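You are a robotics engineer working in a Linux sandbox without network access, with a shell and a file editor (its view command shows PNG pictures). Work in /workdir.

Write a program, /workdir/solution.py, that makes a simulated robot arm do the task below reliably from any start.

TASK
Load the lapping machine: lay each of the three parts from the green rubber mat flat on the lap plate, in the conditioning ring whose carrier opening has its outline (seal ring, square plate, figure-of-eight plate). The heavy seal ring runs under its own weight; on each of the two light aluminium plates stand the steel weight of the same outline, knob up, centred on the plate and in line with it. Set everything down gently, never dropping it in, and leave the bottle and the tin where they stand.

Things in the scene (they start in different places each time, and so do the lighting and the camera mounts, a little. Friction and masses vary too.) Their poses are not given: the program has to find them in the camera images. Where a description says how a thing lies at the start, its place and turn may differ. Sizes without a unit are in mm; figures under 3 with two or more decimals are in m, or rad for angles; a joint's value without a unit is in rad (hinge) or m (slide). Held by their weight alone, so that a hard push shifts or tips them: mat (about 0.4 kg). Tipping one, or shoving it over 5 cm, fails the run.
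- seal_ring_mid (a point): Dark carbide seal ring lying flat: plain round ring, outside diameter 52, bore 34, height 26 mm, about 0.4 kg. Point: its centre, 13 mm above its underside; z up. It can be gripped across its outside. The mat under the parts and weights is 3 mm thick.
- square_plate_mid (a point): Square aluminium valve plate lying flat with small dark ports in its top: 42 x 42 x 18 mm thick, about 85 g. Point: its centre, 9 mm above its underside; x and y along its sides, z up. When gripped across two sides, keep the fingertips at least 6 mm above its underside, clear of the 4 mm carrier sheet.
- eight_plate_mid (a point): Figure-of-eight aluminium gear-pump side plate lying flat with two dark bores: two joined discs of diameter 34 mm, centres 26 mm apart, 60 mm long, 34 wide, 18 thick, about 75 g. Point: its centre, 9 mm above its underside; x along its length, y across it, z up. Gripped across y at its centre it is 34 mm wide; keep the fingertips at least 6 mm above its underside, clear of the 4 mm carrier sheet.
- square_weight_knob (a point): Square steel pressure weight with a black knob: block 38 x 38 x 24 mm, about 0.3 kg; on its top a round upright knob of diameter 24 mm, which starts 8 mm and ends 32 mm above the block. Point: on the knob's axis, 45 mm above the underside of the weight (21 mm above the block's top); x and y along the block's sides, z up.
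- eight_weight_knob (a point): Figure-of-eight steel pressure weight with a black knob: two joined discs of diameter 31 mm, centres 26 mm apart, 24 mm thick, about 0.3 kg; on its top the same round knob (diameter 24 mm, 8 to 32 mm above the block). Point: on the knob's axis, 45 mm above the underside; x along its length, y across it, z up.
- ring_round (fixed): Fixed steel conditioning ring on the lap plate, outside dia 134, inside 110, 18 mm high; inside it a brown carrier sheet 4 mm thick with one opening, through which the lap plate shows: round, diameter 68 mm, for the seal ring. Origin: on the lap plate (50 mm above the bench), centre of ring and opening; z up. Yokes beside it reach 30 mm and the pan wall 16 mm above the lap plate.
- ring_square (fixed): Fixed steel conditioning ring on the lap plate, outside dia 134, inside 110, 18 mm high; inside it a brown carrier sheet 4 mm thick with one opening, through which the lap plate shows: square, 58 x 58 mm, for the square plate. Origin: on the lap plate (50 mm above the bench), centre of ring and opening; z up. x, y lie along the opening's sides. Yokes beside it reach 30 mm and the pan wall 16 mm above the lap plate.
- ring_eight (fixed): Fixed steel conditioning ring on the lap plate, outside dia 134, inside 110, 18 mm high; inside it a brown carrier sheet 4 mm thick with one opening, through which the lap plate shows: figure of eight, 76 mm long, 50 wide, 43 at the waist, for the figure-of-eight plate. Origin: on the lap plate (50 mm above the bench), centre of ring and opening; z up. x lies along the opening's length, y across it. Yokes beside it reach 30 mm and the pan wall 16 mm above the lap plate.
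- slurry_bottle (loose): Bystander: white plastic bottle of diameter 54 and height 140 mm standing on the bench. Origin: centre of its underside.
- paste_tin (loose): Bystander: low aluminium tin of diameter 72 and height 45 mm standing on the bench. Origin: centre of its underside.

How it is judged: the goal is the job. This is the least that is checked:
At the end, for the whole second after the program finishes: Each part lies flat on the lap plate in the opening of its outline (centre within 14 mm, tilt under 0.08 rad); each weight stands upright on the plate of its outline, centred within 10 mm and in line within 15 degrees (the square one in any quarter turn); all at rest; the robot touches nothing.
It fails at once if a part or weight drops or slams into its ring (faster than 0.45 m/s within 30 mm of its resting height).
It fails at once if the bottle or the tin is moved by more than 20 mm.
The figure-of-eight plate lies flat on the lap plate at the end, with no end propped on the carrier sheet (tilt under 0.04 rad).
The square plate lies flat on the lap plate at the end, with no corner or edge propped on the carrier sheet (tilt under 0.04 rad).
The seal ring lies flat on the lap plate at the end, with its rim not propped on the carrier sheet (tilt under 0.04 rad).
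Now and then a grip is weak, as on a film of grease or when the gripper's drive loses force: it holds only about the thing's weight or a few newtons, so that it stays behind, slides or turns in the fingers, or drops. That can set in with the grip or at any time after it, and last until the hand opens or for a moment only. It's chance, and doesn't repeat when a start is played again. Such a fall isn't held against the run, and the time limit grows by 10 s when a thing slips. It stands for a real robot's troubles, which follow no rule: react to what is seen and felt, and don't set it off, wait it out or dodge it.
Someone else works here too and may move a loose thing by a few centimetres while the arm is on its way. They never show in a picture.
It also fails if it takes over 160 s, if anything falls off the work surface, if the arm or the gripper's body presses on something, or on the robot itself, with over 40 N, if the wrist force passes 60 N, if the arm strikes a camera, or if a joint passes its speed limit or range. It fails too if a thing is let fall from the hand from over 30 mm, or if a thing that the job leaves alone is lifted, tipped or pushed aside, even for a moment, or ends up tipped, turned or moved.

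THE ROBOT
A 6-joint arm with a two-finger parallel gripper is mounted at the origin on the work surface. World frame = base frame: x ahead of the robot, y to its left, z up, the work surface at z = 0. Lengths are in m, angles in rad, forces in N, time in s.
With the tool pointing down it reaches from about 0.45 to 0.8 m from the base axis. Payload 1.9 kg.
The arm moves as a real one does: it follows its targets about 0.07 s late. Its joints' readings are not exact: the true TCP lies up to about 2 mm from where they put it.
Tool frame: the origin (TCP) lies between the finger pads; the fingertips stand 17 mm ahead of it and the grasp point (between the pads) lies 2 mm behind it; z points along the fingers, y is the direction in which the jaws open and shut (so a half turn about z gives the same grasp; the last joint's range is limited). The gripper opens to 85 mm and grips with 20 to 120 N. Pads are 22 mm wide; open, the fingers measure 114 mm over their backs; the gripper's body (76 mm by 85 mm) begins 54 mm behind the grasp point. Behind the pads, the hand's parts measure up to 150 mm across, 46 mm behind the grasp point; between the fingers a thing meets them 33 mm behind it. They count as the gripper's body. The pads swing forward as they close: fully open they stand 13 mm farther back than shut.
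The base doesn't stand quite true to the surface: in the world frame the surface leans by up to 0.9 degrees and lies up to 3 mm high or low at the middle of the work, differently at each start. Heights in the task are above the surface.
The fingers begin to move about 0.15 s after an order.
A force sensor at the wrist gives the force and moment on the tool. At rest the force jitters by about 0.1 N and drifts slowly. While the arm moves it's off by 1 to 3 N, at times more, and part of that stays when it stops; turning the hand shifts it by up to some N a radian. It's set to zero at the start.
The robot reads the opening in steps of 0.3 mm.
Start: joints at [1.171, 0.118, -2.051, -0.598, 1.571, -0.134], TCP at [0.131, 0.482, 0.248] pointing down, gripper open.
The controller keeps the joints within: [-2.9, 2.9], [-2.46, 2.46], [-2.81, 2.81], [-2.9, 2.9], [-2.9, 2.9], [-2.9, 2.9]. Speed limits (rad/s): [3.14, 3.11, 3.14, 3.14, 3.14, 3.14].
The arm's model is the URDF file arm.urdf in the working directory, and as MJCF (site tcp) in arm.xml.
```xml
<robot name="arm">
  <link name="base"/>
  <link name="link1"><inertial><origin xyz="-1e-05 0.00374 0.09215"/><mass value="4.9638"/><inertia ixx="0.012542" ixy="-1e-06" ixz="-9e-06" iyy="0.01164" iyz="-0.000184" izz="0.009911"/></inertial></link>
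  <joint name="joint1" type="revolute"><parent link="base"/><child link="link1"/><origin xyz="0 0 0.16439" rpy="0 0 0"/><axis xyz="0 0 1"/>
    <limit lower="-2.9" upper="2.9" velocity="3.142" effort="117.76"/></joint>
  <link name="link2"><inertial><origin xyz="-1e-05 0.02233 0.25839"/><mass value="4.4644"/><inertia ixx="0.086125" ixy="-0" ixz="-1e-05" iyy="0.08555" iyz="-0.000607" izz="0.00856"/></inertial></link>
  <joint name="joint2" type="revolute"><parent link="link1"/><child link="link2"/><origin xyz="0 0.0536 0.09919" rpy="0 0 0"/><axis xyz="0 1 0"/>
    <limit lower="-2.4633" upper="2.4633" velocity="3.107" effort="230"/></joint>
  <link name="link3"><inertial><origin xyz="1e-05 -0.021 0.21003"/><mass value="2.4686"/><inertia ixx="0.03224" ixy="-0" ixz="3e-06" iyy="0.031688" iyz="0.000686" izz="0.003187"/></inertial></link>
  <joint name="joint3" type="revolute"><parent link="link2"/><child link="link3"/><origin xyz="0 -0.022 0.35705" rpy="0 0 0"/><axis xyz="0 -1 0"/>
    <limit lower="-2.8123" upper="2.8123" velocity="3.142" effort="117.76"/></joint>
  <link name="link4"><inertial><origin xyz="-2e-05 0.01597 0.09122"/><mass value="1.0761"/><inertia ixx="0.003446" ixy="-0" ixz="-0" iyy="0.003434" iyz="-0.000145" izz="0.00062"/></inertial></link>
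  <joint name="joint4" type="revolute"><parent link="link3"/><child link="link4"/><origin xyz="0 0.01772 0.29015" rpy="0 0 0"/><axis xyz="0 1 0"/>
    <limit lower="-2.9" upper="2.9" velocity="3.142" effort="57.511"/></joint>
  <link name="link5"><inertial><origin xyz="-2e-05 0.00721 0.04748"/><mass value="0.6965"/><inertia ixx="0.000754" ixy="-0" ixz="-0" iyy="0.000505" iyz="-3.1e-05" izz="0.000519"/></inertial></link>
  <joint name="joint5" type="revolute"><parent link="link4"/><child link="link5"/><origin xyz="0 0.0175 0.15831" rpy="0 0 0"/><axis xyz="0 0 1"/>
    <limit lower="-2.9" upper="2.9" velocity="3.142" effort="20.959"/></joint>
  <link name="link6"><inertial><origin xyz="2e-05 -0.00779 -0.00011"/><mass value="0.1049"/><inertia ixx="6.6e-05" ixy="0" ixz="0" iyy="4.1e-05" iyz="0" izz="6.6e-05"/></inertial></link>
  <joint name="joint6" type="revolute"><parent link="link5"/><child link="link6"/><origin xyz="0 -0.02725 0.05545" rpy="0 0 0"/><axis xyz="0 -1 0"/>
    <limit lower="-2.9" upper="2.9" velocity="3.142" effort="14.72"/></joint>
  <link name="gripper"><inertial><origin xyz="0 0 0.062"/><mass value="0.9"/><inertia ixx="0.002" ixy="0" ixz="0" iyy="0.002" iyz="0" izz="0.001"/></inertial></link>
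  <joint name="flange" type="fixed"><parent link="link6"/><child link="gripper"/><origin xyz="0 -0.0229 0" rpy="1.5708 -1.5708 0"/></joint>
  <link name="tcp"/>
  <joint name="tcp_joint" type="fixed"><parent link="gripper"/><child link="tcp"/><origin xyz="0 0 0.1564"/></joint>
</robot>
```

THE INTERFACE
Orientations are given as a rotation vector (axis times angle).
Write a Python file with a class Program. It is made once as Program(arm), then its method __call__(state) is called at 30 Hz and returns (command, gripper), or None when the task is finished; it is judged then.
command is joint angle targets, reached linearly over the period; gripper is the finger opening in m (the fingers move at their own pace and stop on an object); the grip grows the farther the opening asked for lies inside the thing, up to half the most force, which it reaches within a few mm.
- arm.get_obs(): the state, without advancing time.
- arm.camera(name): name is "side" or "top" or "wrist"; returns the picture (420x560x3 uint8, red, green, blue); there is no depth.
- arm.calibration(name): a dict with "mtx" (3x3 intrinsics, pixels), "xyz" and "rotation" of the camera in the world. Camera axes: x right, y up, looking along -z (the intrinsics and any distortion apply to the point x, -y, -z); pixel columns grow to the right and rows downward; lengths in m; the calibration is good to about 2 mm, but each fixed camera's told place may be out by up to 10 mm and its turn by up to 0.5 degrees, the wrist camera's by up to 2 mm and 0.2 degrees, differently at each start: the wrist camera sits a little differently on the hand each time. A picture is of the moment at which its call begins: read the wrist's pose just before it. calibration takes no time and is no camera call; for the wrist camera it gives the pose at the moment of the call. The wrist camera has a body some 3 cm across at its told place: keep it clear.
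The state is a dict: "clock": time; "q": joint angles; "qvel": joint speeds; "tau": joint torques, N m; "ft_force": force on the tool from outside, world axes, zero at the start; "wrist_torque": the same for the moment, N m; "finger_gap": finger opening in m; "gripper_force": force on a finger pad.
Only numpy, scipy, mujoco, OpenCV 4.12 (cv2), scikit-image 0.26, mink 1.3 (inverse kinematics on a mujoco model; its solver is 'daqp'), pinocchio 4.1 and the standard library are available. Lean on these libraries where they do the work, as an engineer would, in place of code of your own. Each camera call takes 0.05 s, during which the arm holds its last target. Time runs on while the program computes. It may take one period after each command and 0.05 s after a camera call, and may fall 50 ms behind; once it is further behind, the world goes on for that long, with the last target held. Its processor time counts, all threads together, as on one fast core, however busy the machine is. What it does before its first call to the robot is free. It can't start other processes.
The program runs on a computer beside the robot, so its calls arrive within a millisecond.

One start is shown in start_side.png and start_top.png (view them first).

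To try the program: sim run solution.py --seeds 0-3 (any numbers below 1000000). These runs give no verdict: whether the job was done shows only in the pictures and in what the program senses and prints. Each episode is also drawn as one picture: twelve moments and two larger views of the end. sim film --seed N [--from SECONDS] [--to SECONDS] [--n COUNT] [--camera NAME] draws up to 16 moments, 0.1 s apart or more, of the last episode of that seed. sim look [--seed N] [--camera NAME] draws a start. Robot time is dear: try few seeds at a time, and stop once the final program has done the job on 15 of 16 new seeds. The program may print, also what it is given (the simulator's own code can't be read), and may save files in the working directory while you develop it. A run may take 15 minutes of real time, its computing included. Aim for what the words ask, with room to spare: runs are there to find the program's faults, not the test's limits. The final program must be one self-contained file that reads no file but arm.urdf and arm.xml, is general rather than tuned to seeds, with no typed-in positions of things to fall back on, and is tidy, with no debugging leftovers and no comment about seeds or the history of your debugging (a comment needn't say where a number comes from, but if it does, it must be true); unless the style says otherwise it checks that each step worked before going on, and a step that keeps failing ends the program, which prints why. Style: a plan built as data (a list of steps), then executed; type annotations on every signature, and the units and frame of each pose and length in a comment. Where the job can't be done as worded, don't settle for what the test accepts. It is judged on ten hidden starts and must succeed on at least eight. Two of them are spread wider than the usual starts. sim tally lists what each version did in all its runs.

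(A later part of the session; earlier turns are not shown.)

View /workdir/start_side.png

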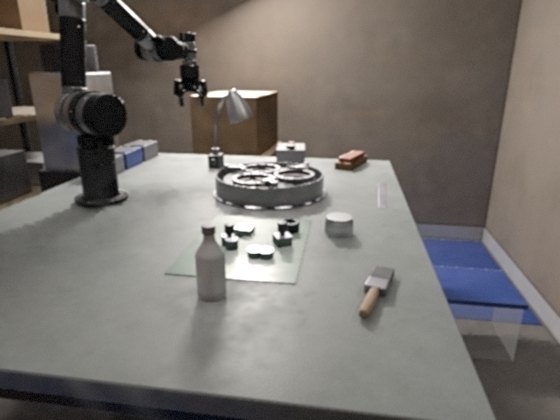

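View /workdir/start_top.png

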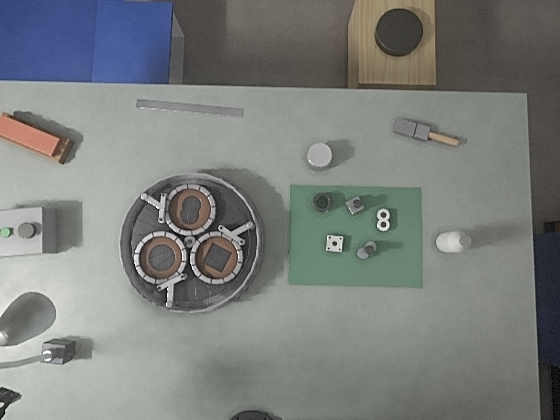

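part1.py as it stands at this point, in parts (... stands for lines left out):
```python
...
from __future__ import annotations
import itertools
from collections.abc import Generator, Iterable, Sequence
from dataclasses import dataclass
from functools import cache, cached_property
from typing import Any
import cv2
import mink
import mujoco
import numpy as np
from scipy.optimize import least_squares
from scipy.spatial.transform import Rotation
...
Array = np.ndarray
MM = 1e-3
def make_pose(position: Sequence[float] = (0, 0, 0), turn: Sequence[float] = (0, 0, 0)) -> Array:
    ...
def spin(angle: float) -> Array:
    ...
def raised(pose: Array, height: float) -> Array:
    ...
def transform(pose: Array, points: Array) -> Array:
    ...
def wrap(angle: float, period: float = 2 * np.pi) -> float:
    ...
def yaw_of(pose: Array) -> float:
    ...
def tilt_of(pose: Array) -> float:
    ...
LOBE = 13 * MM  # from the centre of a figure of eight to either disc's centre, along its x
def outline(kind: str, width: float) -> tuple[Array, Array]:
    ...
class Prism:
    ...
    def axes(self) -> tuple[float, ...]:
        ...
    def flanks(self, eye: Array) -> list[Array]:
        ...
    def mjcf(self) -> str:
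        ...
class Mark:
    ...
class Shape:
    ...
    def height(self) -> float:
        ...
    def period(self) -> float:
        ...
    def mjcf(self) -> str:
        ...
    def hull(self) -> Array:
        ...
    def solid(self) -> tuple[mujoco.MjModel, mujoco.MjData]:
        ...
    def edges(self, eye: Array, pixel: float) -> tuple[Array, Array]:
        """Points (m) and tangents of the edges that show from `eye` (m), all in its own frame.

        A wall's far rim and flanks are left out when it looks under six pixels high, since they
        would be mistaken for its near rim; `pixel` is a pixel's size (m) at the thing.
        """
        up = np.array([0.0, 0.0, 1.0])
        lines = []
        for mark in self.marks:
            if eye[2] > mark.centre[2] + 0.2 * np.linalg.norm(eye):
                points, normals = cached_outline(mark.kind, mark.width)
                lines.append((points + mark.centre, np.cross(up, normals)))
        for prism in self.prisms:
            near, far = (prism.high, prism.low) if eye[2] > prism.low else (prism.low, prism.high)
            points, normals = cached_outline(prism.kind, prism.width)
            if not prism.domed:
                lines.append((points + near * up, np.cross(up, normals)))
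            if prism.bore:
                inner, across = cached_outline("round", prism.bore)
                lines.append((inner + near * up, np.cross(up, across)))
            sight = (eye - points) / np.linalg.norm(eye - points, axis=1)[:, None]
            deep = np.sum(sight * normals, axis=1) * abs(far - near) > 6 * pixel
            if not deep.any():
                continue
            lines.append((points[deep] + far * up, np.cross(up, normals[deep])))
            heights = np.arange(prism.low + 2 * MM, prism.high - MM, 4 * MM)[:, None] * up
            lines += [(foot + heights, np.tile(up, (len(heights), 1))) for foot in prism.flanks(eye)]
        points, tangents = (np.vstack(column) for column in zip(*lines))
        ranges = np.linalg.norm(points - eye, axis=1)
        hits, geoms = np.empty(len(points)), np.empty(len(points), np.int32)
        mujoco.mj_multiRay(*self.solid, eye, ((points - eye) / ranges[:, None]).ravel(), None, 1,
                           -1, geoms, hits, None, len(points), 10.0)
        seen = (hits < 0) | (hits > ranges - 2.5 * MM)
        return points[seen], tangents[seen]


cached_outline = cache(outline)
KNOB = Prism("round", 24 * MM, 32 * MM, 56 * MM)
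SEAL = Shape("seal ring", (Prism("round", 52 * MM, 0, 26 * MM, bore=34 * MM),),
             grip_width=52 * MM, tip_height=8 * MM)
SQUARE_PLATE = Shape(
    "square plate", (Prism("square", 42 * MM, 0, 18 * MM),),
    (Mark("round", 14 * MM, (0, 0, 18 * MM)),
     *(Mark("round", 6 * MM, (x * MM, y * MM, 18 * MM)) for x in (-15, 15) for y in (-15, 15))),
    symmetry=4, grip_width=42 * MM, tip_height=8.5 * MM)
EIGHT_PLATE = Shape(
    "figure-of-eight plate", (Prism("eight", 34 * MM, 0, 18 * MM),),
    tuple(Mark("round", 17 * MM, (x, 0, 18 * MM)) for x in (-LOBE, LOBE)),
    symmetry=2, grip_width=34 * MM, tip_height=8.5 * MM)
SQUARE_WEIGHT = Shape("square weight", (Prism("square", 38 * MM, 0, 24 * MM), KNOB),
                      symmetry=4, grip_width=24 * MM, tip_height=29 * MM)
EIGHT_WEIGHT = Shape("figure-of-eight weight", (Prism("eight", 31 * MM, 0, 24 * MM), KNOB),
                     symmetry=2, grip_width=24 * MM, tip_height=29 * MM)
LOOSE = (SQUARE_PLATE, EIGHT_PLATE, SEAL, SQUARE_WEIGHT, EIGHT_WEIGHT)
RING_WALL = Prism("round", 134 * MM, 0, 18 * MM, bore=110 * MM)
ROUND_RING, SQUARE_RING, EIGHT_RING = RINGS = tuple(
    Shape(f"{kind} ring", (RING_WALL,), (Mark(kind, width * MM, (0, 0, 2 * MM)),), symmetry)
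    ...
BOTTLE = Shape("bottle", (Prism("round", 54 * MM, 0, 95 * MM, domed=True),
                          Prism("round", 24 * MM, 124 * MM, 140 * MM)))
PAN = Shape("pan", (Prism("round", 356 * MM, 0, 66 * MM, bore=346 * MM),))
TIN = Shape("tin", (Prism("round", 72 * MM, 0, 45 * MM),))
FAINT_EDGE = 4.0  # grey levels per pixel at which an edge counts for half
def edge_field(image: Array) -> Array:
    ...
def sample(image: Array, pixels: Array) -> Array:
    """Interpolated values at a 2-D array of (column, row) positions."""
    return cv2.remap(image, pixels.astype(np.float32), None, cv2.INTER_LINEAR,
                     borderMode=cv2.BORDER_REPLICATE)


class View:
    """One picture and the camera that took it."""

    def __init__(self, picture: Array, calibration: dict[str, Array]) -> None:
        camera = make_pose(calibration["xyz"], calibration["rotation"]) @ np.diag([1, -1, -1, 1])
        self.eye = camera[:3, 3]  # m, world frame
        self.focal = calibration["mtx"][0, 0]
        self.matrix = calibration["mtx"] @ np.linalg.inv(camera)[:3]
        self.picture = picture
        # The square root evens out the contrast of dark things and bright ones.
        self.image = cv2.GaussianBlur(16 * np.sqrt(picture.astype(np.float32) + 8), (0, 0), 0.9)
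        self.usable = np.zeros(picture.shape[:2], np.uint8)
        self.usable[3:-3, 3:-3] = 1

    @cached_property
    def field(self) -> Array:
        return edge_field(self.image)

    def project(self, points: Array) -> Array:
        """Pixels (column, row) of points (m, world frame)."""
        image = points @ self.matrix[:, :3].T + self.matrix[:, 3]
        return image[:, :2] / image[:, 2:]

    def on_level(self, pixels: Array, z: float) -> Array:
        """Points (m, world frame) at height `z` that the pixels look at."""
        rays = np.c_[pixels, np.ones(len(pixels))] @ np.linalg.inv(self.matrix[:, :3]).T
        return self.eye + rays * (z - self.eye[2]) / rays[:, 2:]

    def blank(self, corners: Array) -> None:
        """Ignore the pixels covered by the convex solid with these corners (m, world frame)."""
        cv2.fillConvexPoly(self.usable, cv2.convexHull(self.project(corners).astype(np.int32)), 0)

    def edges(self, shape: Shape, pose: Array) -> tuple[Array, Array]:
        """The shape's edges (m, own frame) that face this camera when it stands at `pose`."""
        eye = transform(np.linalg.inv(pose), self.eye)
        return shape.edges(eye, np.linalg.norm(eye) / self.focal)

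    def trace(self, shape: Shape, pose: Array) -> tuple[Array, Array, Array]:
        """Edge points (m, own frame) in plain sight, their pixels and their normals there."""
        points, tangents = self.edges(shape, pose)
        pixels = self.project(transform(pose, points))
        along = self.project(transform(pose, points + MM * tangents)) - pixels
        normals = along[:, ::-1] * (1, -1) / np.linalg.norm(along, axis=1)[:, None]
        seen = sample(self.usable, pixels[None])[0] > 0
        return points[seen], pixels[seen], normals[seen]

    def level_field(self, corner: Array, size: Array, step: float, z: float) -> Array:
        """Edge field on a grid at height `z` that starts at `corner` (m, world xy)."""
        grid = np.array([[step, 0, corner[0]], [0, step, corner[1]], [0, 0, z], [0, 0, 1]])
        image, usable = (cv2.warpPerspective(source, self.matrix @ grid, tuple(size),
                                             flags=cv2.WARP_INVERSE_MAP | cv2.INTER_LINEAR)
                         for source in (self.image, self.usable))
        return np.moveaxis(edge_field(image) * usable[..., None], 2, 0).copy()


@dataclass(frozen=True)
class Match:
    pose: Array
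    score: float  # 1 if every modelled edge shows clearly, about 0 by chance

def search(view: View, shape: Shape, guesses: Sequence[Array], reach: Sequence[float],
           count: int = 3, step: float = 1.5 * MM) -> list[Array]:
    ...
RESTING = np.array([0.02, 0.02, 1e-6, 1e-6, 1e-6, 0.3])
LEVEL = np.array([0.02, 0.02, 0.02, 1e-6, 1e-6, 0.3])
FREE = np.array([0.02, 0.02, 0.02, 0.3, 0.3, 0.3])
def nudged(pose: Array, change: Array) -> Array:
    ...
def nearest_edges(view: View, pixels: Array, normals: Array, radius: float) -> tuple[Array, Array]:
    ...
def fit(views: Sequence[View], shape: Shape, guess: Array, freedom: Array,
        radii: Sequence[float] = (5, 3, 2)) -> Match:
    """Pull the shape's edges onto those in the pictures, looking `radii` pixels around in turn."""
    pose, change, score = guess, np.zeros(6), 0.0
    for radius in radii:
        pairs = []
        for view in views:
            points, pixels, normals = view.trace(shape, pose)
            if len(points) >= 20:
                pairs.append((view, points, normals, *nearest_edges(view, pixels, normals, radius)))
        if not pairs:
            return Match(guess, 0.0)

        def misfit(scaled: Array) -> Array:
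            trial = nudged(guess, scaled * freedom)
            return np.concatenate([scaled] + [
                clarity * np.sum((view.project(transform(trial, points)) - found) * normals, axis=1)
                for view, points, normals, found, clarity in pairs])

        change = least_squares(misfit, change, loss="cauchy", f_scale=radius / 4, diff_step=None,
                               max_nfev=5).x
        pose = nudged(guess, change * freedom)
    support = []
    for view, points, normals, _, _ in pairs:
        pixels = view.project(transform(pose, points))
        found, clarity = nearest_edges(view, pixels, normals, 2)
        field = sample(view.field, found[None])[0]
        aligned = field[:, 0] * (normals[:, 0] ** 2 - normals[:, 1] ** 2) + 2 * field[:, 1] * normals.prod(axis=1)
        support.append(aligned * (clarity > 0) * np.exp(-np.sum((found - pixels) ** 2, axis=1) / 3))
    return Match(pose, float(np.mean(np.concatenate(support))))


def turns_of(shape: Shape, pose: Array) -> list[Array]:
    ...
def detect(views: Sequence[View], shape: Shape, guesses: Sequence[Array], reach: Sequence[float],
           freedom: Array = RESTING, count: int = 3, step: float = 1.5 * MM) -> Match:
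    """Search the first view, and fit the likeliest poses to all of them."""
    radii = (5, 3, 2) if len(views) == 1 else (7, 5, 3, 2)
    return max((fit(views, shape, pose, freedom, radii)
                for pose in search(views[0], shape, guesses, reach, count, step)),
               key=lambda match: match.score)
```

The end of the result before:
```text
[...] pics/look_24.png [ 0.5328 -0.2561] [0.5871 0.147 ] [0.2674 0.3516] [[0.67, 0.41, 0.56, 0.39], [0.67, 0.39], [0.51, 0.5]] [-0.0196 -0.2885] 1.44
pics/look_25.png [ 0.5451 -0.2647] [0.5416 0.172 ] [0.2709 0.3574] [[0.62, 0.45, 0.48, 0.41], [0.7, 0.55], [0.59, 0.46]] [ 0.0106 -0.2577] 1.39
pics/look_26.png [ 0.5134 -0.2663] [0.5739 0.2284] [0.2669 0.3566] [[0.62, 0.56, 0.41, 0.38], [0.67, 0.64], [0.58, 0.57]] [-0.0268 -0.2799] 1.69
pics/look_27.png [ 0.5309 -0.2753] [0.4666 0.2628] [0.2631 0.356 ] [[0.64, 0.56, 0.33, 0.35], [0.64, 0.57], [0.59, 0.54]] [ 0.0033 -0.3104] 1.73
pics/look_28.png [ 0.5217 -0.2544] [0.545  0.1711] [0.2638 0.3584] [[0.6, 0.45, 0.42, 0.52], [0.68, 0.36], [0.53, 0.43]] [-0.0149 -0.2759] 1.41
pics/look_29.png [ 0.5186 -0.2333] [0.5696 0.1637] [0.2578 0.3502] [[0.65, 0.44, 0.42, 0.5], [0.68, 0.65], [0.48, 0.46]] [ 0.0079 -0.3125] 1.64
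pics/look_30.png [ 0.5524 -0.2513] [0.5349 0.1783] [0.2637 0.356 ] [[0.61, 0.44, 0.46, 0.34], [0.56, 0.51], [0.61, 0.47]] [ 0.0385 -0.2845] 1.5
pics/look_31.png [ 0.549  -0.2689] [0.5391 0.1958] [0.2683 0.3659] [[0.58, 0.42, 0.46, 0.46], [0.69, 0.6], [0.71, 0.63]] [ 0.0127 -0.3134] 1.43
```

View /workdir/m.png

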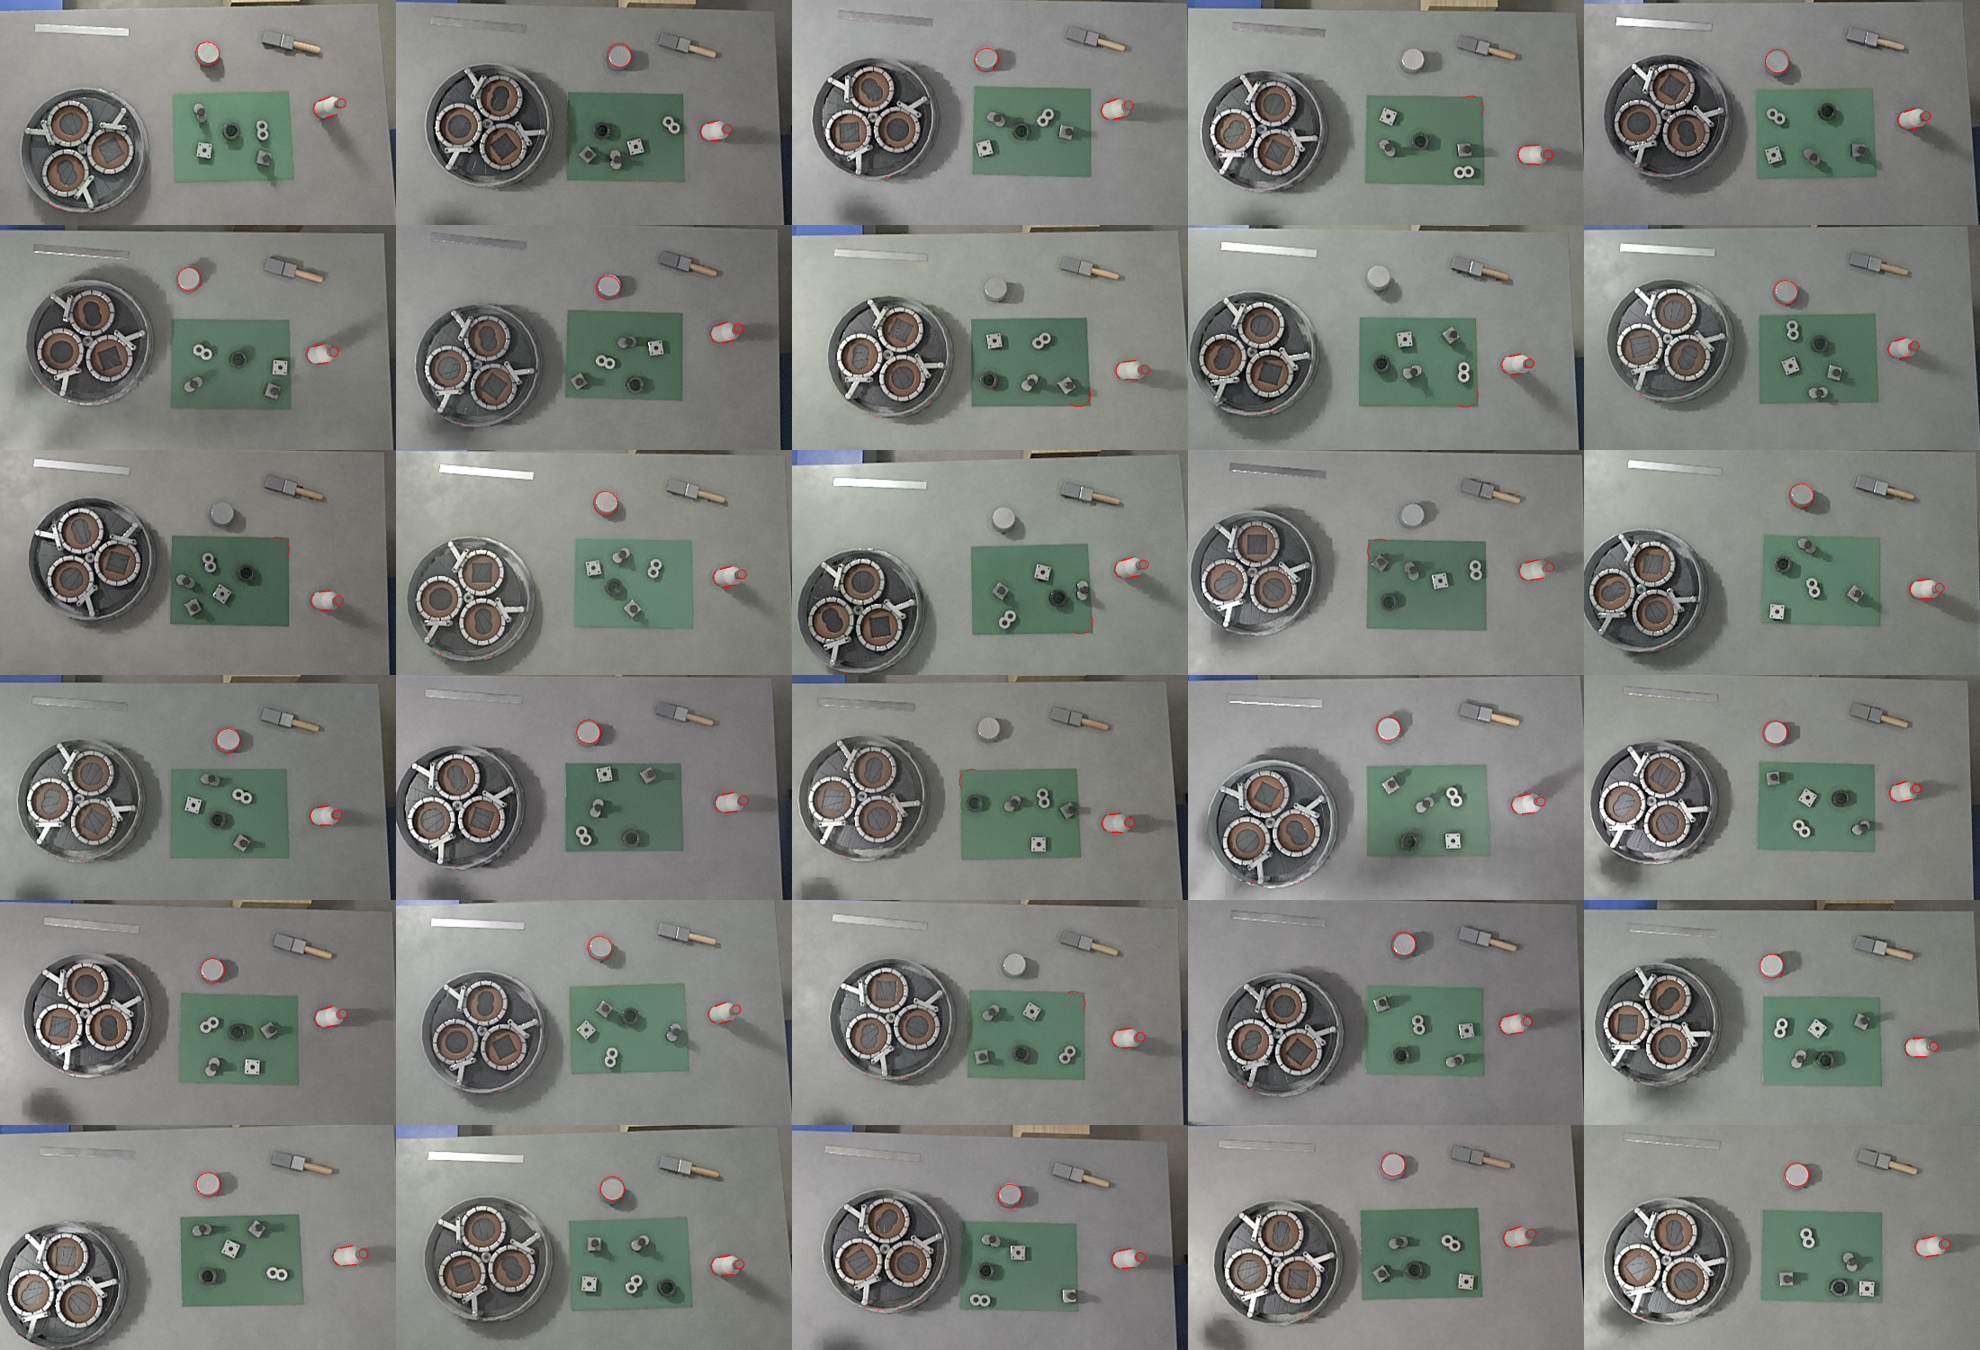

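```bash
cd /workdir; python3 - <<'E'
s=open('part1.py').read()
s=s.replace('''    def trace(self, shape: Shape, pose: Array) -> tuple[Array, Array, Array]:
        """Edge points (m, own frame) in plain sight, their pixels and their normals there."""''','''    def trace(self, shape: Shape, pose: Array) -> tuple[Array, Array, Array, int]:
        """Edge points (m, own frame) in plain sight, their pixels and normals, and how many more
        are out of the picture or blanked."""''')
s=s.replace("return points[seen], pixels[seen], normals[seen]","return points[seen], pixels[seen], normals[seen], int(np.sum(~seen))")
s=s.replace('''    score: float  # 1 if every modelled edge shows clearly, about 0 by chance
''','''    score: float  # 1 if every modelled edge in sight shows clearly, 0 if none does
    sight: float  # share of the modelled edges that is in sight

    @property
    def merit(self) -> float:
        """The score, marked down if much of the thing is out of sight."""
        return self.score * min(1.0, self.sight / 0.8)
''')
s=s.replace('''        pairs = []
        for view in views:
            points, pixels, normals = view.trace(shape, pose)
            if len(points) >= 20:
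''','''        pairs, unseen = [], 0
        for view in views:
            points, pixels, normals, hidden = view.trace(shape, pose)
            if len(points) >= 20:
                unseen += hidden
''')
s=s.replace("return Match(guess, 0.0)","return Match(guess, 0.0, 0.0)")
s=s.replace("scaled * freedom","freedom @ scaled").replace("change * freedom","freedom @ change")
s=s.replace("    return Match(pose, float(np.mean(np.concatenate(support))))","    votes = np.concatenate(support)\n    return Match(pose, float(votes.mean()), len(votes) / (len(votes) + unseen))")
s=s.replace("pose, change, score = guess, np.zeros(6), 0.0","pose, change = guess, np.zeros(6)")
s=s.replace("f_scale=radius / 4, diff_step=None,\n                               max_nfev=5","f_scale=radius / 4, max_nfev=5")
for n in('RESTING','LEVEL','FREE'): s=s.replace(n+' = np.array',n+' = np.diag')
s=s.replace("key=lambda match: match.score","key=lambda match: match.merit")
s=s.replace('''        cv2.fillConvexPoly(self.usable, cv2.convexHull(self.project(corners).astype(np.int32)), 0)
''','''        rim = cv2.convexHull(self.project(corners).round().astype(np.int32))
        cv2.fillConvexPoly(self.usable, rim, 0)
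        cv2.polylines(self.usable, [rim], True, 0, 3)
''')
open('part1.py','w').write(s)
E
cat > part2.py <<'E'


# ---------------------------------------------------------------- the hand and what is around it

DOWN = make_pose(turn=(np.pi, 0, 0))  # the tool pointing down, its x along the parent's x
FULL_OPENING = 85 * MM
MAT_TOP, LAP_TOP = 3 * MM, 50 * MM  # above the bench


def tip_reach(gap: float) -> float:
    """How far (m) the fingertips stand ahead of the TCP; each pad swings on a 57 mm link."""
    return np.sqrt((57 * MM) ** 2 - (gap / 2 - 5 * MM) ** 2) - 39.8 * MM


def finger_boxes(gap: float) -> list[tuple[Array, Array]]:
    """Centres and half sizes (m, tool frame) of boxes round the pad and links of both fingers."""
    tip = tip_reach(gap)
    boxes = (((0, 7.5, -19), (11, 7.5, 19)),
             ((0, 16, -38), (14, 12, 12)),
             ((0, 18, -70), (20, 26, 22)))
    return [((np.array(centre) * MM + (0, gap / 2, tip)) * (1, side, 1), np.array(half) * MM)
            for side in (-1, 1) for centre, half in boxes]


def box_corners(centre: Array, half: Array) -> Array:
    return centre + half * np.array(list(itertools.product((-1, 1), repeat=3)))


class Surroundings:
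    """A MuJoCo model of the hand among the things, to measure the room left round it."""
    RANGE = 25 * MM  # wider gaps count as this
    OBSTACLES = (*LOOSE, *RINGS, PAN, BOTTLE, TIN)

    def __init__(self, camera: Array) -> None:
        """`camera` is the wrist camera's place (m, tool frame)."""
        def body(name: str, geoms: str, role: str) -> str:
            return f'<body name="{name}" childclass="{role}"><freejoint/>{geoms}</body>'

        def box(half: Array) -> str:
            return '<geom type="box" size="{} {} {}"/>'.format(*half)

        palm = ('<geom type="box" size="0.038 0.043 0.06" pos="0 0 -0.116"/>'
                '<geom type="box" size="0.02 0.075 0.025" pos="0 0 -0.083"/>'
                '<geom type="box" size="0.014 0.02 0.012" pos="0 0 -0.047"/>'
                '<geom type="capsule" size="0.022" fromto="0 0 {2} {0} {1} {2}"/>'.format(*camera))
        # About the hub, on the lap plate, with x towards the yoke's ring.
        yoke = ('<geom type="box" size="0.047 0.011 0.015" pos="0.087 0.069 0.015"/>'
                '<geom type="box" size="0.037 0.009 0.015" pos="0.103 0.094 0.015" euler="0 0 57"/>'
                '<geom type="cylinder" size="0.015 0.012" pos="0 0 0.012"/>')
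        bodies = [body("palm", palm, "moving"),
                  *(body(f"finger {i}", box(half), "moving")
                    for i, (_, half) in enumerate(finger_boxes(0))),
                  *(body(f"held {shape.name}", shape.mjcf(), "moving") for shape in LOOSE),
                  *(body(shape.name, shape.mjcf(), "standing") for shape in self.OBSTACLES),
                  *(body(f"yoke of {ring.name}", yoke, "standing") for ring in RINGS)]
        self.model = mujoco.MjModel.from_xml_string(
            f'<mujoco><default><geom margin="{self.RANGE / 2}"/>'
            '<default class="moving"><geom contype="1" conaffinity="0"/></default>'
            '<default class="standing"><geom contype="0" conaffinity="1"/></default></default>'
            f'<worldbody>{"".join(bodies)}</worldbody></mujoco>')
        self.data = mujoco.MjData(self.model)

    def put(self, name: str, pose: Array) -> None:
        joint = self.data.qpos[7 * (self.model.body(name).id - 1):][:7]
        joint[:3] = pose[:3, 3]
        mujoco.mju_mat2Quat(joint[3:], pose[:3, :3].ravel())

    def arrange(self, poses: dict[Shape, Array], without: Shape | None = None) -> None:
        """Stand the things at their poses; all other bodies are parked apart, far below."""
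        self.data.qpos[2::7] = -1.0 - np.arange(self.model.nbody - 1)
        for shape, pose in poses.items():
            if shape is not without:
                self.put(shape.name, pose)
        for ring in RINGS:
            if ring in poses:
                outward = poses[ring][:2, 3] - poses[PAN][:2, 3]
                self.put(f"yoke of {ring.name}",
                         raised(poses[PAN], LAP_TOP) @ spin(np.arctan2(outward[1], outward[0])))

    def room(self, tools: Iterable[Array], gap: float, load: Load | None = None) -> float:
        """Narrowest gap (m) between the things and the hand with its load, over the tool poses."""
        narrowest = self.RANGE
        parked = self.data.qpos.copy()
        for tool in tools:
            self.put("palm", tool)
            for i, (centre, _) in enumerate(finger_boxes(gap)):
                self.put(f"finger {i}", tool @ make_pose(centre))
            if load:
                self.put(f"held {load.shape.name}", tool @ load.pose)
            mujoco.mj_kinematics(self.model, self.data)
            mujoco.mj_collision(self.model, self.data)
            narrowest = self.data.contact.dist.min(initial=narrowest)
        self.data.qpos[:] = parked
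        return float(narrowest)


# ---------------------------------------------------------------- moving

PERIOD = 1 / 30
Motion = Generator[tuple[Array, float], None, Any]  # yields joint targets (rad) and opening (m)


class Setback(Exception):
    """A step went wrong in a way that another attempt may mend."""


@dataclass(frozen=True)
class Load:
    """A thing in the hand; its pose is in the tool frame."""
    shape: Shape
    pose: Array


def heading(tool: Array) -> tuple[float, Array]:
    """The tool's yaw (rad), unwound as the last joint is, and its lean as a rotation vector."""
    axis = np.cross((0, 0, -1), tool[:3, 2])
    lean = axis / max(np.linalg.norm(axis), 1e-9) * np.arccos(np.clip(-tool[2, 2], -1, 1))
    bearing = np.arctan2(tool[1, 3], tool[0, 3])
    return bearing + wrap(yaw_of(make_pose(turn=-lean) @ tool) - bearing), lean


def coordinates(tool: Array) -> Array:
    """Position (m), yaw and lean (rad) of the tool, which moves run through linearly."""
    return np.hstack([tool[:3, 3], *heading(tool)])


def tool_at(values: Array) -> Array:
    """The inverse of `coordinates`."""
    return make_pose(values[:3], values[4:]) @ spin(values[3]) @ DOWN


def pointing_down(position: Sequence[float], yaw: float) -> Array:
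    return make_pose(position, (0, 0, yaw)) @ DOWN


def between(start: Array, goal: Array, spacing: float = 15 * MM) -> list[Array]:
    """Tool poses along a move, no farther apart than `spacing` (m) at the hand's rim."""
    a, b = coordinates(start), coordinates(goal)
    length = np.linalg.norm((b - a)[:3]) + 0.08 * np.linalg.norm((b - a)[3:])
    return [tool_at(values) for values in np.linspace(a, b, int(length / spacing) + 2)]


class Robot:
    """Straight-line moves that watch the wrist force and the grip."""
    KNOCK = 12.0  # N

    def __init__(self, arm: Any) -> None:
        self.arm = arm
        self.model = mujoco.MjModel.from_xml_path("arm.xml")
        self.configuration = mink.Configuration(self.model)
        self.task = mink.FrameTask("tcp", "site", position_cost=1.0, orientation_cost=0.3)
        self.limits = [mink.ConfigurationLimit(self.model)]
        self.state = arm.get_obs()
        self.q = np.array(self.state["q"])  # the joint targets
        self.tool = self.forward(self.q)  # the tool pose they give
        self.opening = FULL_OPENING
        self.load: Load | None = None
        self.mount_error = np.zeros(3)  # m, tool frame: the wrist camera's true less its told place

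    def forward(self, q: Array) -> Array:
        self.configuration.update(q)
        return self.configuration.get_transform_frame_to_world("tcp", "site").as_matrix()

    def inverse(self, tool: Array, q: Array, rounds: int = 3) -> Array:
        self.configuration.update(q)
        self.task.set_target(mink.SE3.from_matrix(tool))
        for _ in range(rounds):
            step = mink.solve_ik(self.configuration, [self.task], 1.0, "daqp", 1e-5, limits=self.limits)
            self.configuration.integrate_inplace(step, 1.0)
        return self.configuration.q.copy()

    def measured(self) -> Array:
        """The tool pose by the joints' readings."""
        return self.forward(self.state["q"])

    def look(self) -> tuple[View, Array]:
        """A wrist picture with the hand blanked out, and the tool pose it was taken at."""
        self.state = self.arm.get_obs()
        calibration = dict(self.arm.calibration("wrist"))
        picture = self.arm.camera("wrist")
        tool = self.measured()
        calibration["xyz"] = calibration["xyz"] + tool[:3, :3] @ self.mount_error
        view = View(picture, calibration)
        palm = np.array([0, 0, -75 * MM]), np.array([16, 90, 12]) * MM
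        for box in (*finger_boxes(self.state["finger_gap"]), palm):
            view.blank(transform(tool, box_corners(*box)))
        return view, tool

    def holding(self) -> bool:
        return abs(self.state["finger_gap"] - self.load.shape.grip_width) < 3.5 * MM

    def wait(self, duration: float) -> Motion:
        for _ in range(round(duration / PERIOD)):
            yield self.q, self.opening

    def aim(self, tool: Array) -> Motion:
        """One period's move to a nearby tool pose."""
        q = self.inverse(tool, self.q)
        if np.abs(q - self.q).max() > 2.6 * PERIOD:
            raise Setback("the move would turn a joint too fast")
        self.q, self.tool = q, tool
        yield self.q, self.opening

    def move(self, goal: Array, speed: float = 0.45, knock: float = KNOCK) -> Motion:
        """Minimum-jerk move with a peak `speed` (m/s); it ends early on a knock (N) or a lost load."""
        a, b = coordinates(self.tool), coordinates(goal)
        distance, turn = np.linalg.norm((b - a)[:3]), np.linalg.norm((b - a)[3:])
        duration = max(1.9 * distance / speed, np.sqrt(5.8 * distance / 1.6), 1.9 * turn / 1.7,
                       np.sqrt(5.8 * turn / 7), 0.2)
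        rest = self.state["ft_force"].copy()
        share, pace = 0.0, 1.0
        while share < 1 and pace > 0:
            share = min(1.0, share + pace * PERIOD / duration)
            yield from self.aim(tool_at(a + (b - a) * share ** 3 * (10 - 15 * share + 6 * share ** 2)))
            if np.linalg.norm(self.state["ft_force"] - rest) > knock:
                yield from self.halt()
                raise Setback("the hand ran into something")
            if self.load and not self.holding():
                pace -= 0.2
        if pace < 1:
            raise Setback(f"the {self.load.shape.name} slipped out of the fingers")

    def halt(self) -> Motion:
        """Take the targets back to where the arm is."""
        self.q = self.q + np.clip(self.state["q"] - self.q, -0.05, 0.05)
        self.tool = self.forward(self.q)
        yield self.q, self.opening

    def touch_down(self, depth: float, speed: float = 12 * MM) -> Motion:
        """Creep down at most `depth` (m) until something bears; returns whether it did."""
        start, forces = self.tool, [self.state["ft_force"][2]]
        for sunk in np.arange(0, depth, speed * PERIOD):
            yield from self.aim(raised(start, -sunk))
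            forces.append(self.state["ft_force"][2])
            if forces[-1] - np.median(forces) > 3.0:
                yield from self.halt()
                return True
        return False

    def set_fingers(self, opening: float) -> Motion:
        """Order an opening (m) and wait until the fingers have come to rest."""
        self.opening = opening
        yield from self.wait(0.25)
        gaps = []
        while len(gaps) < 4 or (np.ptp(gaps[-4:]) > 0.5 * MM and len(gaps) < 60):
            gaps.append(self.state["finger_gap"])
            yield self.q, self.opening


# ---------------------------------------------------------------- the job

@dataclass(frozen=True)
class Step:
    """One line of the plan: the `Loader` method to run and what it works on."""
    action: str
    things: tuple[Shape, ...] = ()

    def __str__(self) -> str:
        return " ".join([self.action, " -> ".join(shape.name for shape in self.things)]).strip()


PLAN = (
    Step("survey"),
    Step("load", (SEAL, ROUND_RING)),
    Step("load", (SQUARE_PLATE, SQUARE_RING)),
    Step("load", (EIGHT_PLATE, EIGHT_RING)),
    Step("load", (SQUARE_WEIGHT, SQUARE_PLATE)),
    Step("load", (EIGHT_WEIGHT, EIGHT_PLATE)),
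)
ATTEMPTS = 5
SEEN = {SQUARE_PLATE: 0.55, EIGHT_PLATE: 0.6, SEAL: 0.36, SQUARE_WEIGHT: 0.4, EIGHT_WEIGHT: 0.4,
        ROUND_RING: 0.5, SQUARE_RING: 0.5, EIGHT_RING: 0.5, PAN: 0.35, BOTTLE: 0.4, TIN: 0.3}
HOVER = 85 * MM  # above a grip, to look from


@dataclass(frozen=True)
class Grasp:
    """How to carry a thing: the tool pose in its frame, the opening (m), its turn (rad) on its seat."""
    tool: Array
    opening: float
    turn: float


class Loader:
    """What is known of the scene, and the steps that change it."""

    def __init__(self, robot: Robot) -> None:
        self.robot = robot
        camera = transform(np.linalg.inv(robot.tool), robot.arm.calibration("wrist")["xyz"])
        self.surroundings = Surroundings(camera)
        self.poses: dict[Shape, Array] = {}
        self.bench = np.zeros(3)  # its height (m) is bench @ (x, y, 1) in the world frame
        self.mat = np.zeros((0, 3))  # its outline (m, world frame)
        self.top_error = np.zeros(3)  # m, world frame: the shift that makes the top camera agree

    def on_bench(self, place: Sequence[float], height: float = 0.0, yaw: float = 0.0) -> Array:
        """Upright pose at `place` (m, world xy), `height` (m) above the bench."""
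        x, y = place[:2]
        return make_pose((x, y, self.bench @ (x, y, 1) + height),
                         (self.bench[1], -self.bench[0], 0)) @ spin(yaw)

    def top_view(self) -> View:
        calibration = dict(self.robot.arm.calibration("top"))
        calibration["xyz"] = calibration["xyz"] + self.top_error
        return View(self.robot.arm.camera("top"), calibration)

    def note(self, shape: Shape, match: Match) -> None:
        if match.merit < SEEN[shape]:
            raise Setback(f"the {shape.name} was not found (score {match.merit:.2f})")
        self.poses[shape] = match.pose

    # ------------------------------------------------------------ survey

    def survey(self) -> Motion:
        """Find everything: roughly from the top camera, then exactly from the wrist."""
        robot = self.robot
        top = self.top_view()
        self.find_mat_and_machine(top)
        pan, mat = self.poses[PAN][:3, 3], (self.mat.min(axis=0) + self.mat.max(axis=0)) / 2
        # The lamp beside the start pose is passed at a height.
        yield from robot.move(raised(robot.tool, max(0.0, 0.39 - robot.tool[2, 3])))
        yield from robot.move(pointing_down((*pan[:2], 0.39), 0), speed=0.6)
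        sightings = []
        for centre, height, shapes, reach in ((pan, LAP_TOP, RINGS, (0.13, 0.13)),
                                              (mat, MAT_TOP, LOOSE, np.ptp(self.mat, axis=0)[:2] / 2 + 0.02)):
            looks = []
            for offset, yaw in (((-0.02, 0, 0.29), 0), ((0, 0.08, 0.25), -0.9), ((0, -0.07, 0.25), 0.6)):
                yield from robot.move(pointing_down(centre * (1, 1, 0) + offset, yaw), speed=0.6)
                yield from robot.wait(0.25)
                looks.append(robot.look())
            for shape in shapes:
                guesses = turns_of(shape, self.on_bench(centre, height))
                self.note(shape, detect([view for view, _ in looks], shape, guesses, reach, LEVEL))
                for view, tool in looks:
                    match = fit([view], shape, self.poses[shape], RESTING)
                    if match.merit > SEEN[shape]:
                        sightings.append((shape, height, view, tool, match.pose))
        self.adjust(sightings)
        self.find_bystanders(top)

    def find_mat_and_machine(self, top: View) -> None:
        colours = cv2.cvtColor(cv2.GaussianBlur(top.picture, (0, 0), 1), cv2.COLOR_RGB2HSV)
        patches, _ = cv2.findContours(cv2.inRange(colours, (50, 50, 20), (90, 255, 255)),
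                                      cv2.RETR_EXTERNAL, cv2.CHAIN_APPROX_SIMPLE)
        if not patches:
            raise Setback("the green mat was not found")
        self.mat = top.on_level(cv2.convexHull(max(patches, key=cv2.contourArea))[:, 0], MAT_TOP)
        rows, columns = top.usable.shape
        middle = top.on_level(np.array([[columns / 2, rows / 2]]), 0)[0]
        self.note(PAN, detect([top], PAN, [self.on_bench(middle)], (0.35, 0.55), count=4, step=3 * MM))

    def adjust(self, sightings: list[tuple[Shape, float, View, Array, Array]]) -> None:
        """Fit the bench's plane, the wrist camera's mount and the things' places to all sightings.

        A sighting holds a thing, its height (m) above the bench, the view, the tool pose that the
        view was taken at, and the thing's pose in that view alone.
        """
        heights = {shape: height for shape, height, *_ in sightings}

        def unpack(values: Array) -> tuple[Array, dict[Shape, Array]]:
            return np.r_[values[3:5], 0], dict(zip(heights, values[5:].reshape(-1, 2)))

        def misfit(values: Array) -> Array:
            mount, places = unpack(values)
            errors = [values[:2] / 0.02, mount / (4 * MM)]
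            for shape, height, view, tool, seen in sightings:
                x, y = places[shape]
                true = np.array([x, y, values[:3] @ (x, y, 1) + height]) - tool[:3, :3] @ mount
                pixels = view.project(np.array([true, seen[:3, 3]]) + (0, 0, 0.7 * shape.height))
                errors.append(pixels[0] - pixels[1])
            return np.concatenate(errors)

        start = np.concatenate([np.zeros(5), *(self.poses[shape][:2, 3] for shape in heights)])
        values = least_squares(misfit, start, loss="soft_l1", f_scale=0.5, x_scale=MM, max_nfev=20).x
        mount, places = unpack(values)
        self.bench = values[:3]
        self.robot.mount_error += mount
        for shape, place in places.items():
            self.poses[shape] = self.on_bench(place, heights[shape], yaw_of(self.poses[shape]))
        self.poses[PAN] = self.on_bench(np.mean([self.poses[ring][:2, 3] for ring in RINGS], axis=0))

    def find_bystanders(self, top: View) -> None:
        """Find the bottle and the tin round the mat, after lining the top camera up by the plates."""
        shifts = []
        for plate in (SQUARE_PLATE, EIGHT_PLATE):
            match = detect([top], plate, [self.poses[plate]], (0.025, 0.025), count=2)
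            shifts.append((match.merit, self.poses[plate][:3, 3] - match.pose[:3, 3]))
        shift = max(shifts, key=lambda pair: pair[0])[1]
        top.blank(self.mat)
        top.blank(transform(self.poses[PAN], PAN.hull))
        for shape in (BOTTLE, TIN):
            tiles = itertools.product((-0.2, 0, 0.2), (-0.3, -0.1, 0.1, 0.3))
            matches = [detect([top], shape, [self.on_bench(self.mat.mean(axis=0)[:2] + tile)],
                              (0.1, 0.1), count=1, step=2.5 * MM) for tile in tiles]
            self.note(shape, max(matches, key=lambda match: match.merit))
            top.blank(transform(self.poses[shape], shape.hull))
            self.poses[shape] = make_pose(shift) @ self.poses[shape]
        self.mat = self.mat + shift
        self.top_error = self.top_error + shift

    # ------------------------------------------------------------ keeping track

    def floor(self, place: Array) -> float:
        """Height (m) above the bench of what a thing at `place` (m, world xy) would rest on."""
        if np.linalg.norm(place[:2] - self.poses[PAN][:2, 3]) < PAN.prisms[0].width / 2:
            return LAP_TOP
        return MAT_TOP

    def track(self, view: View, shape: Shape) -> bool:
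        """Update a resting thing's pose, searching round about if it has moved; whether it was seen."""
        last = self.poses[shape]
        match = fit([view], shape, last, RESTING)
        if match.sight < 0.5:
            return False
        if match.score < SEEN[shape] + 0.1:
            found = detect([view], shape, turns_of(shape, last), (0.06, 0.06))
            match = max(match, found, key=lambda match: match.merit)
        debug("track", shape, match, last, view)
        if match.merit < SEEN[shape]:
            return False
        self.poses[shape] = match.pose
        return True

    def observe(self, shape: Shape) -> Motion:
        """Look at a thing and at those next to it."""
        yield from self.robot.wait(0.2)
        view, _ = self.robot.look()
        for other in LOOSE:
            apart = np.linalg.norm(self.poses[other][:2, 3] - self.poses[shape][:2, 3])
            if other is not shape and 0.02 < apart < 0.13 and self.floor(self.poses[other][:2, 3]) < LAP_TOP:
                self.track(view, other)
        if not self.track(view, shape):
            raise Setback(f"the {shape.name} is not where it was")

    def check_load(self) -> Motion:
        """See how the thing sits in the fingers; returns how far (m) its rim has shifted there."""
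        robot = self.robot
        yield from robot.wait(0.1)
        view, tool = robot.look()
        shape, held = robot.load.shape, robot.load.pose
        freedom = np.kron(np.eye(2), tool[:3, :3]) @ np.diag([0.01, 0.002, 0.01, 1e-6, 0.1, 0.2])
        match = fit([view], shape, tool @ held, freedom)
        debug("held", shape, match, tool @ held, view, tool)
        if not robot.holding():
            raise Setback(f"the {shape.name} slipped out of the fingers")
        return 0.0

    # ------------------------------------------------------------ loading

    def seat(self, base: Shape) -> Array:
        """The pose that a thing should have in the ring, or on the plate, `base`."""
        return self.poses[base] @ make_pose((0, 0, 0 if base in RINGS else base.height))

    def misplacement(self, shape: Shape, base: Shape) -> tuple[float, float]:
        """How far (m, rad) the thing is off its seat."""
        offset = np.linalg.inv(self.seat(base)) @ self.poses[shape]
        turn = abs(wrap(yaw_of(offset), shape.period)) if shape.symmetry else 0.0
        return float(np.linalg.norm(offset[:3, 3])), turn

    def choose_grasp(self, shape: Shape, base: Shape) -> Grasp:
        """The grasp that leaves most room at both ends and twists the wrist least."""
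        self.surroundings.arrange(self.poses, without=shape)
        height = shape.tip_height + tip_reach(shape.grip_width)
        sides = 12 if shape is SEAL or KNOB in shape.prisms else shape.symmetry
        now = heading(self.robot.tool)[0]

        def cost(tool: Array, opening: float) -> float:
            room = self.surroundings.room([raised(tool, up) for up in (0, 0.025, 0.05, HOVER)], opening)
            twist = abs(heading(tool)[0] - np.arctan2(tool[1, 3], tool[0, 3]))
            if room < 1 * MM or twist > 2.6:
                return np.inf
            return 2 * (1 - room / Surroundings.RANGE) ** 2 + 0.02 / (room / 0.02) + 0.1 * twist ** 2

        options = []
        for side in range(sides):
            grip = pointing_down((0, 0, height), 2 * np.pi * side / sides)
            pick = self.poses[shape] @ grip
            picks = [(cost(pick, shape.grip_width + play) + penalty, shape.grip_width + play)
                     for play, penalty in ((18 * MM, 0), (12 * MM, 0.5), (7 * MM, 1.5))]
            pick_cost, opening = min(picks)
            for turn in np.arange(shape.symmetry or 12) * shape.period:
                place = self.seat(base) @ spin(turn) @ grip
                swing = 0.3 * abs(heading(place)[0] - heading(pick)[0]) + 0.15 * abs(heading(pick)[0] - now)
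                options.append((pick_cost + swing, place, Grasp(grip, opening, turn)))
        options.sort(key=lambda option: option[0])
        best, grasp = np.inf, None
        for partial, place, option in options:
            if partial < best and (total := partial + cost(place, shape.grip_width + 10 * MM)) < best:
                best, grasp = total, option
        if grasp is None:
            raise Setback(f"there is no room to grip the {shape.name}")
        debug("grasp", shape, best, grasp, self.surroundings.room([self.poses[shape] @ grasp.tool], grasp.opening))
        return grasp

    def travel(self, goal: Array, speed: float = 0.5) -> Motion:
        """Go up, across and down to `goal`, crossing as low as the things in between allow."""
        robot = self.robot
        self.surroundings.arrange(self.poses, without=robot.load and robot.load.shape)
        start = robot.tool
        gap = robot.load.shape.grip_width if robot.load else max(robot.opening, robot.state["finger_gap"])
        for z in np.arange(max(start[2, 3], goal[2, 3]), 0.4, 6 * MM):
            over = raised(start, z - start[2, 3]), raised(goal, z - goal[2, 3])
            if self.surroundings.room(between(*over), gap, robot.load) > 12 * MM:
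                break
        if z - start[2, 3] > 1 * MM:
            yield from robot.move(over[0], speed)
        yield from robot.move(over[1], speed)
        if z - goal[2, 3] > 1 * MM:
            yield from robot.move(goal, speed)

    def approach(self, shape: Shape, base: Shape) -> Motion:
        """Bring the open fingertips just above the thing, following it if it is moved."""
        robot = self.robot
        for _ in range(4):
            grasp = self.choose_grasp(shape, base)
            robot.opening = grasp.opening
            planned = self.poses[shape]
            yield from self.travel(raised(planned @ grasp.tool, HOVER))
            for clear in (None, shape.height - shape.tip_height + 8 * MM):
                if clear:
                    yield from robot.move(raised(self.poses[shape] @ grasp.tool, clear), speed=0.15)
                yield from self.observe(shape)
                tool = self.poses[shape] @ grasp.tool
                self.surroundings.arrange(self.poses, without=shape)
                moved = np.abs(transform(self.poses[shape], shape.hull) - transform(planned, shape.hull)).max()
                if moved > 6 * MM or self.surroundings.room(between(robot.tool, tool), grasp.opening) < 0.5 * MM:
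                    break
                planned = self.poses[shape]
            else:
                yield from robot.move(raised(tool, clear))
                return grasp
        raise Setback(f"the {shape.name} does not stay put")

    def pick(self, shape: Shape, base: Shape) -> Motion:
        robot = self.robot
        grasp = yield from self.approach(shape, base)
        yield from robot.move(self.poses[shape] @ grasp.tool, speed=0.06, knock=6.0)
        yield from robot.set_fingers(shape.grip_width - 10 * MM)
        robot.load = Load(shape, np.linalg.inv(grasp.tool))
        debug("closed", shape, robot.state)
        if not robot.holding():
            raise Setback(f"the fingers did not close on the {shape.name}")
        yield from robot.move(raised(robot.tool, 15 * MM), speed=0.1)
        yield from self.check_load()
        return grasp

    def place(self, base: Shape, turn: float) -> Motion:
        robot = self.robot
        shape = robot.load.shape
        seat = self.seat(base) @ spin(turn)
        yield from self.travel(raised(seat @ np.linalg.inv(robot.load.pose), 25 * MM), speed=0.4)
        yield from self.check_load()
        tool = seat @ np.linalg.inv(robot.load.pose)
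        yield from robot.move(raised(tool, 7 * MM), speed=0.06, knock=6.0)
        touched = yield from robot.touch_down(12 * MM)
        debug("touch", shape, touched, robot.measured()[2, 3] - tool[2, 3], robot.state)
        yield from self.let_go()

    def let_go(self) -> Motion:
        """Open the fingers and draw the hand up to where it can see what it held."""
        robot = self.robot
        load, robot.load = robot.load, None
        if load:
            self.poses[load.shape] = robot.measured() @ load.pose
            yield from robot.set_fingers(load.shape.grip_width + 10 * MM)
        yield from robot.move(raised(robot.tool, 70 * MM), speed=0.25)
        robot.opening = FULL_OPENING
        yield from robot.wait(0.2)

    def load(self, shape: Shape, base: Shape) -> Motion:
        """Carry a thing to its seat and see that it sits there."""
        try:
            grasp = yield from self.pick(shape, base)
            yield from self.place(base, grasp.turn)
        except Setback:
            yield from self.let_go()
            pose = self.poses[shape]
            self.poses[shape] = self.on_bench(pose[:2, 3], self.floor(pose[:2, 3]), yaw_of(pose))
            raise
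        self.poses[shape] = self.seat(base) @ spin(grasp.turn)
        yield from self.observe(shape)
        distance, turn = self.misplacement(shape, base)
        print(f"{shape.name}: {distance / MM:.1f} mm and {np.degrees(turn):.1f} degrees off its seat")
        if distance > 4 * MM or turn > 0.09:
            raise Setback(f"the {shape.name} is off its seat")

    def execute(self, plan: Sequence[Step]) -> Motion:
        """Run the steps in order; one that keeps failing ends the program."""
        for step in plan:
            for attempt in range(1, ATTEMPTS + 1):
                try:
                    yield from getattr(self, step.action)(*step.things)
                    break
                except Setback as setback:
                    print(f"{self.robot.state['clock']:.1f} s: {step}, attempt {attempt}: {setback}")
            else:
                print(f"Stopped: '{step}' failed {ATTEMPTS} times.")
                return
        print(f"{self.robot.state['clock']:.1f} s: the machine is loaded.")


class Program:
    def __init__(self, arm: Any) -> None:
        self.robot = Robot(arm)
        self.motion = Loader(self.robot).execute(PLAN)

    def __call__(self, state: dict[str, Any]) -> tuple[Array, float] | None:
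        self.robot.state = state
        return next(self.motion, None)
E
cat > devtail.py <<'E'

import pickle,time
np.set_printoptions(precision=1,suppress=True,linewidth=200)
REC={'views':[],'ticks':[],'ev':[]}
def debug(kind,shape,*a):
    t=PROG.robot.state['clock']
    if kind in('track','held'):
        m,last,view=a[:3];F=a[3][:3,:3] if kind=='held' else np.eye(3)
        d=F.T@(m.pose[:3,3]-last[:3,3])*1e3;r=np.degrees(F.T@Rotation.from_matrix(m.pose[:3,:3]@last[:3,:3].T).as_rotvec())
        print(f'  {t:5.1f} {kind} v{view.idx} {shape.name} s={m.score:.2f} vis={m.sight:.2f}',d,r)
        REC['ev'].append((kind,shape.name,view.idx,m.pose,last,a[3] if kind=='held' else None))
    elif kind=='grasp': print(f'  {t:5.1f} grasp {shape.name} cost {a[0]:.2f} open {a[1].opening*1e3:.0f} room {a[2]*1e3:.1f}')
    elif kind=='closed': print(f'  {t:5.1f} closed gap {a[0]["finger_gap"]*1e3:.1f} F {a[0]["gripper_force"]:.1f}',a[0]['ft_force'])
    elif kind=='touch': print(f'  {t:5.1f} touch {a[0]} dz {a[1]*1e3:.1f}',a[2]['ft_force'])
    else: print(f'  {t:5.1f}',kind,shape and shape.name,*a)
_vi=View.__init__
def vi(s,p,c):
    _vi(s,p,c);s.idx=len(REC['views']);REC['views'].append((p,dict(c),s.usable,PROG.robot.state['clock']))
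View.__init__=vi
_P=Program
class Program(_P):
    def __init__(s,arm):
        global PROG
        PROG=s;super().__init__(arm);s.loader=s.motion.gi_frame.f_locals['self'];s.tag=int(abs(arm.calibration('top')['xyz'][0])*1e6);print('tag',s.tag)
        s.n=0
    def save(s):
        REC['poses']={k.name:v for k,v in s.loader.poses.items()};REC['bench']=s.loader.bench
        pickle.dump(REC,open(f'd/run_{s.tag}.pk','wb'))
    def __call__(s,st):
        try: r=super().__call__(st)
        except Exception:
            import traceback;print(traceback.format_exc());r=None
        REC['ticks'].append((st['clock'],*st['ft_force'],st['finger_gap'],st['gripper_force'],*s.robot.tool[:3,3],*st['q'],*st['wrist_torque']))
        if r is None:
            print('bench',s.loader.bench*1e3,'mount',s.robot.mount_error*1e3,'top',s.loader.top_error*1e3);s.save()
        return r
E
cat > b.sh <<'E'
cat part1.py part2.py devtail.py > dev.py
E
sh b.sh; sim run dev.py --seeds 0
```

```text
seed 0: ran (17.81 s, 1.69 s of it while the program computed)
  peaks (forces smoothed over 0.04 s; joint_speed as a share of its limit): {'wrist_N': 2.21, 'joint_speed': 0.62}
  printed:
    tag 479187
    13.7 s: load seal ring -> round ring, attempt 1: there is no room to grip the seal ring
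    14.5 s: load seal ring -> round ring, attempt 2: there is no room to grip the seal ring
    15.3 s: load seal ring -> round ring, attempt 3: there is no room to grip the seal ring
    16.2 s: load seal ring -> round ring, attempt 4: there is no room to grip the seal ring
    16.5 s: load seal ring -> round ring, attempt 5: the move would turn a joint too fast
    Stopped: 'load seal ring -> round ring' failed 5 times.
    bench [1.  6.9 2.2] mount [ 0.7 -0.8  0. ] top [-4.2 -2.1  0. ]
seed 0 drawn, picture: /workdir/pics/film_6_0.png
1 run
```

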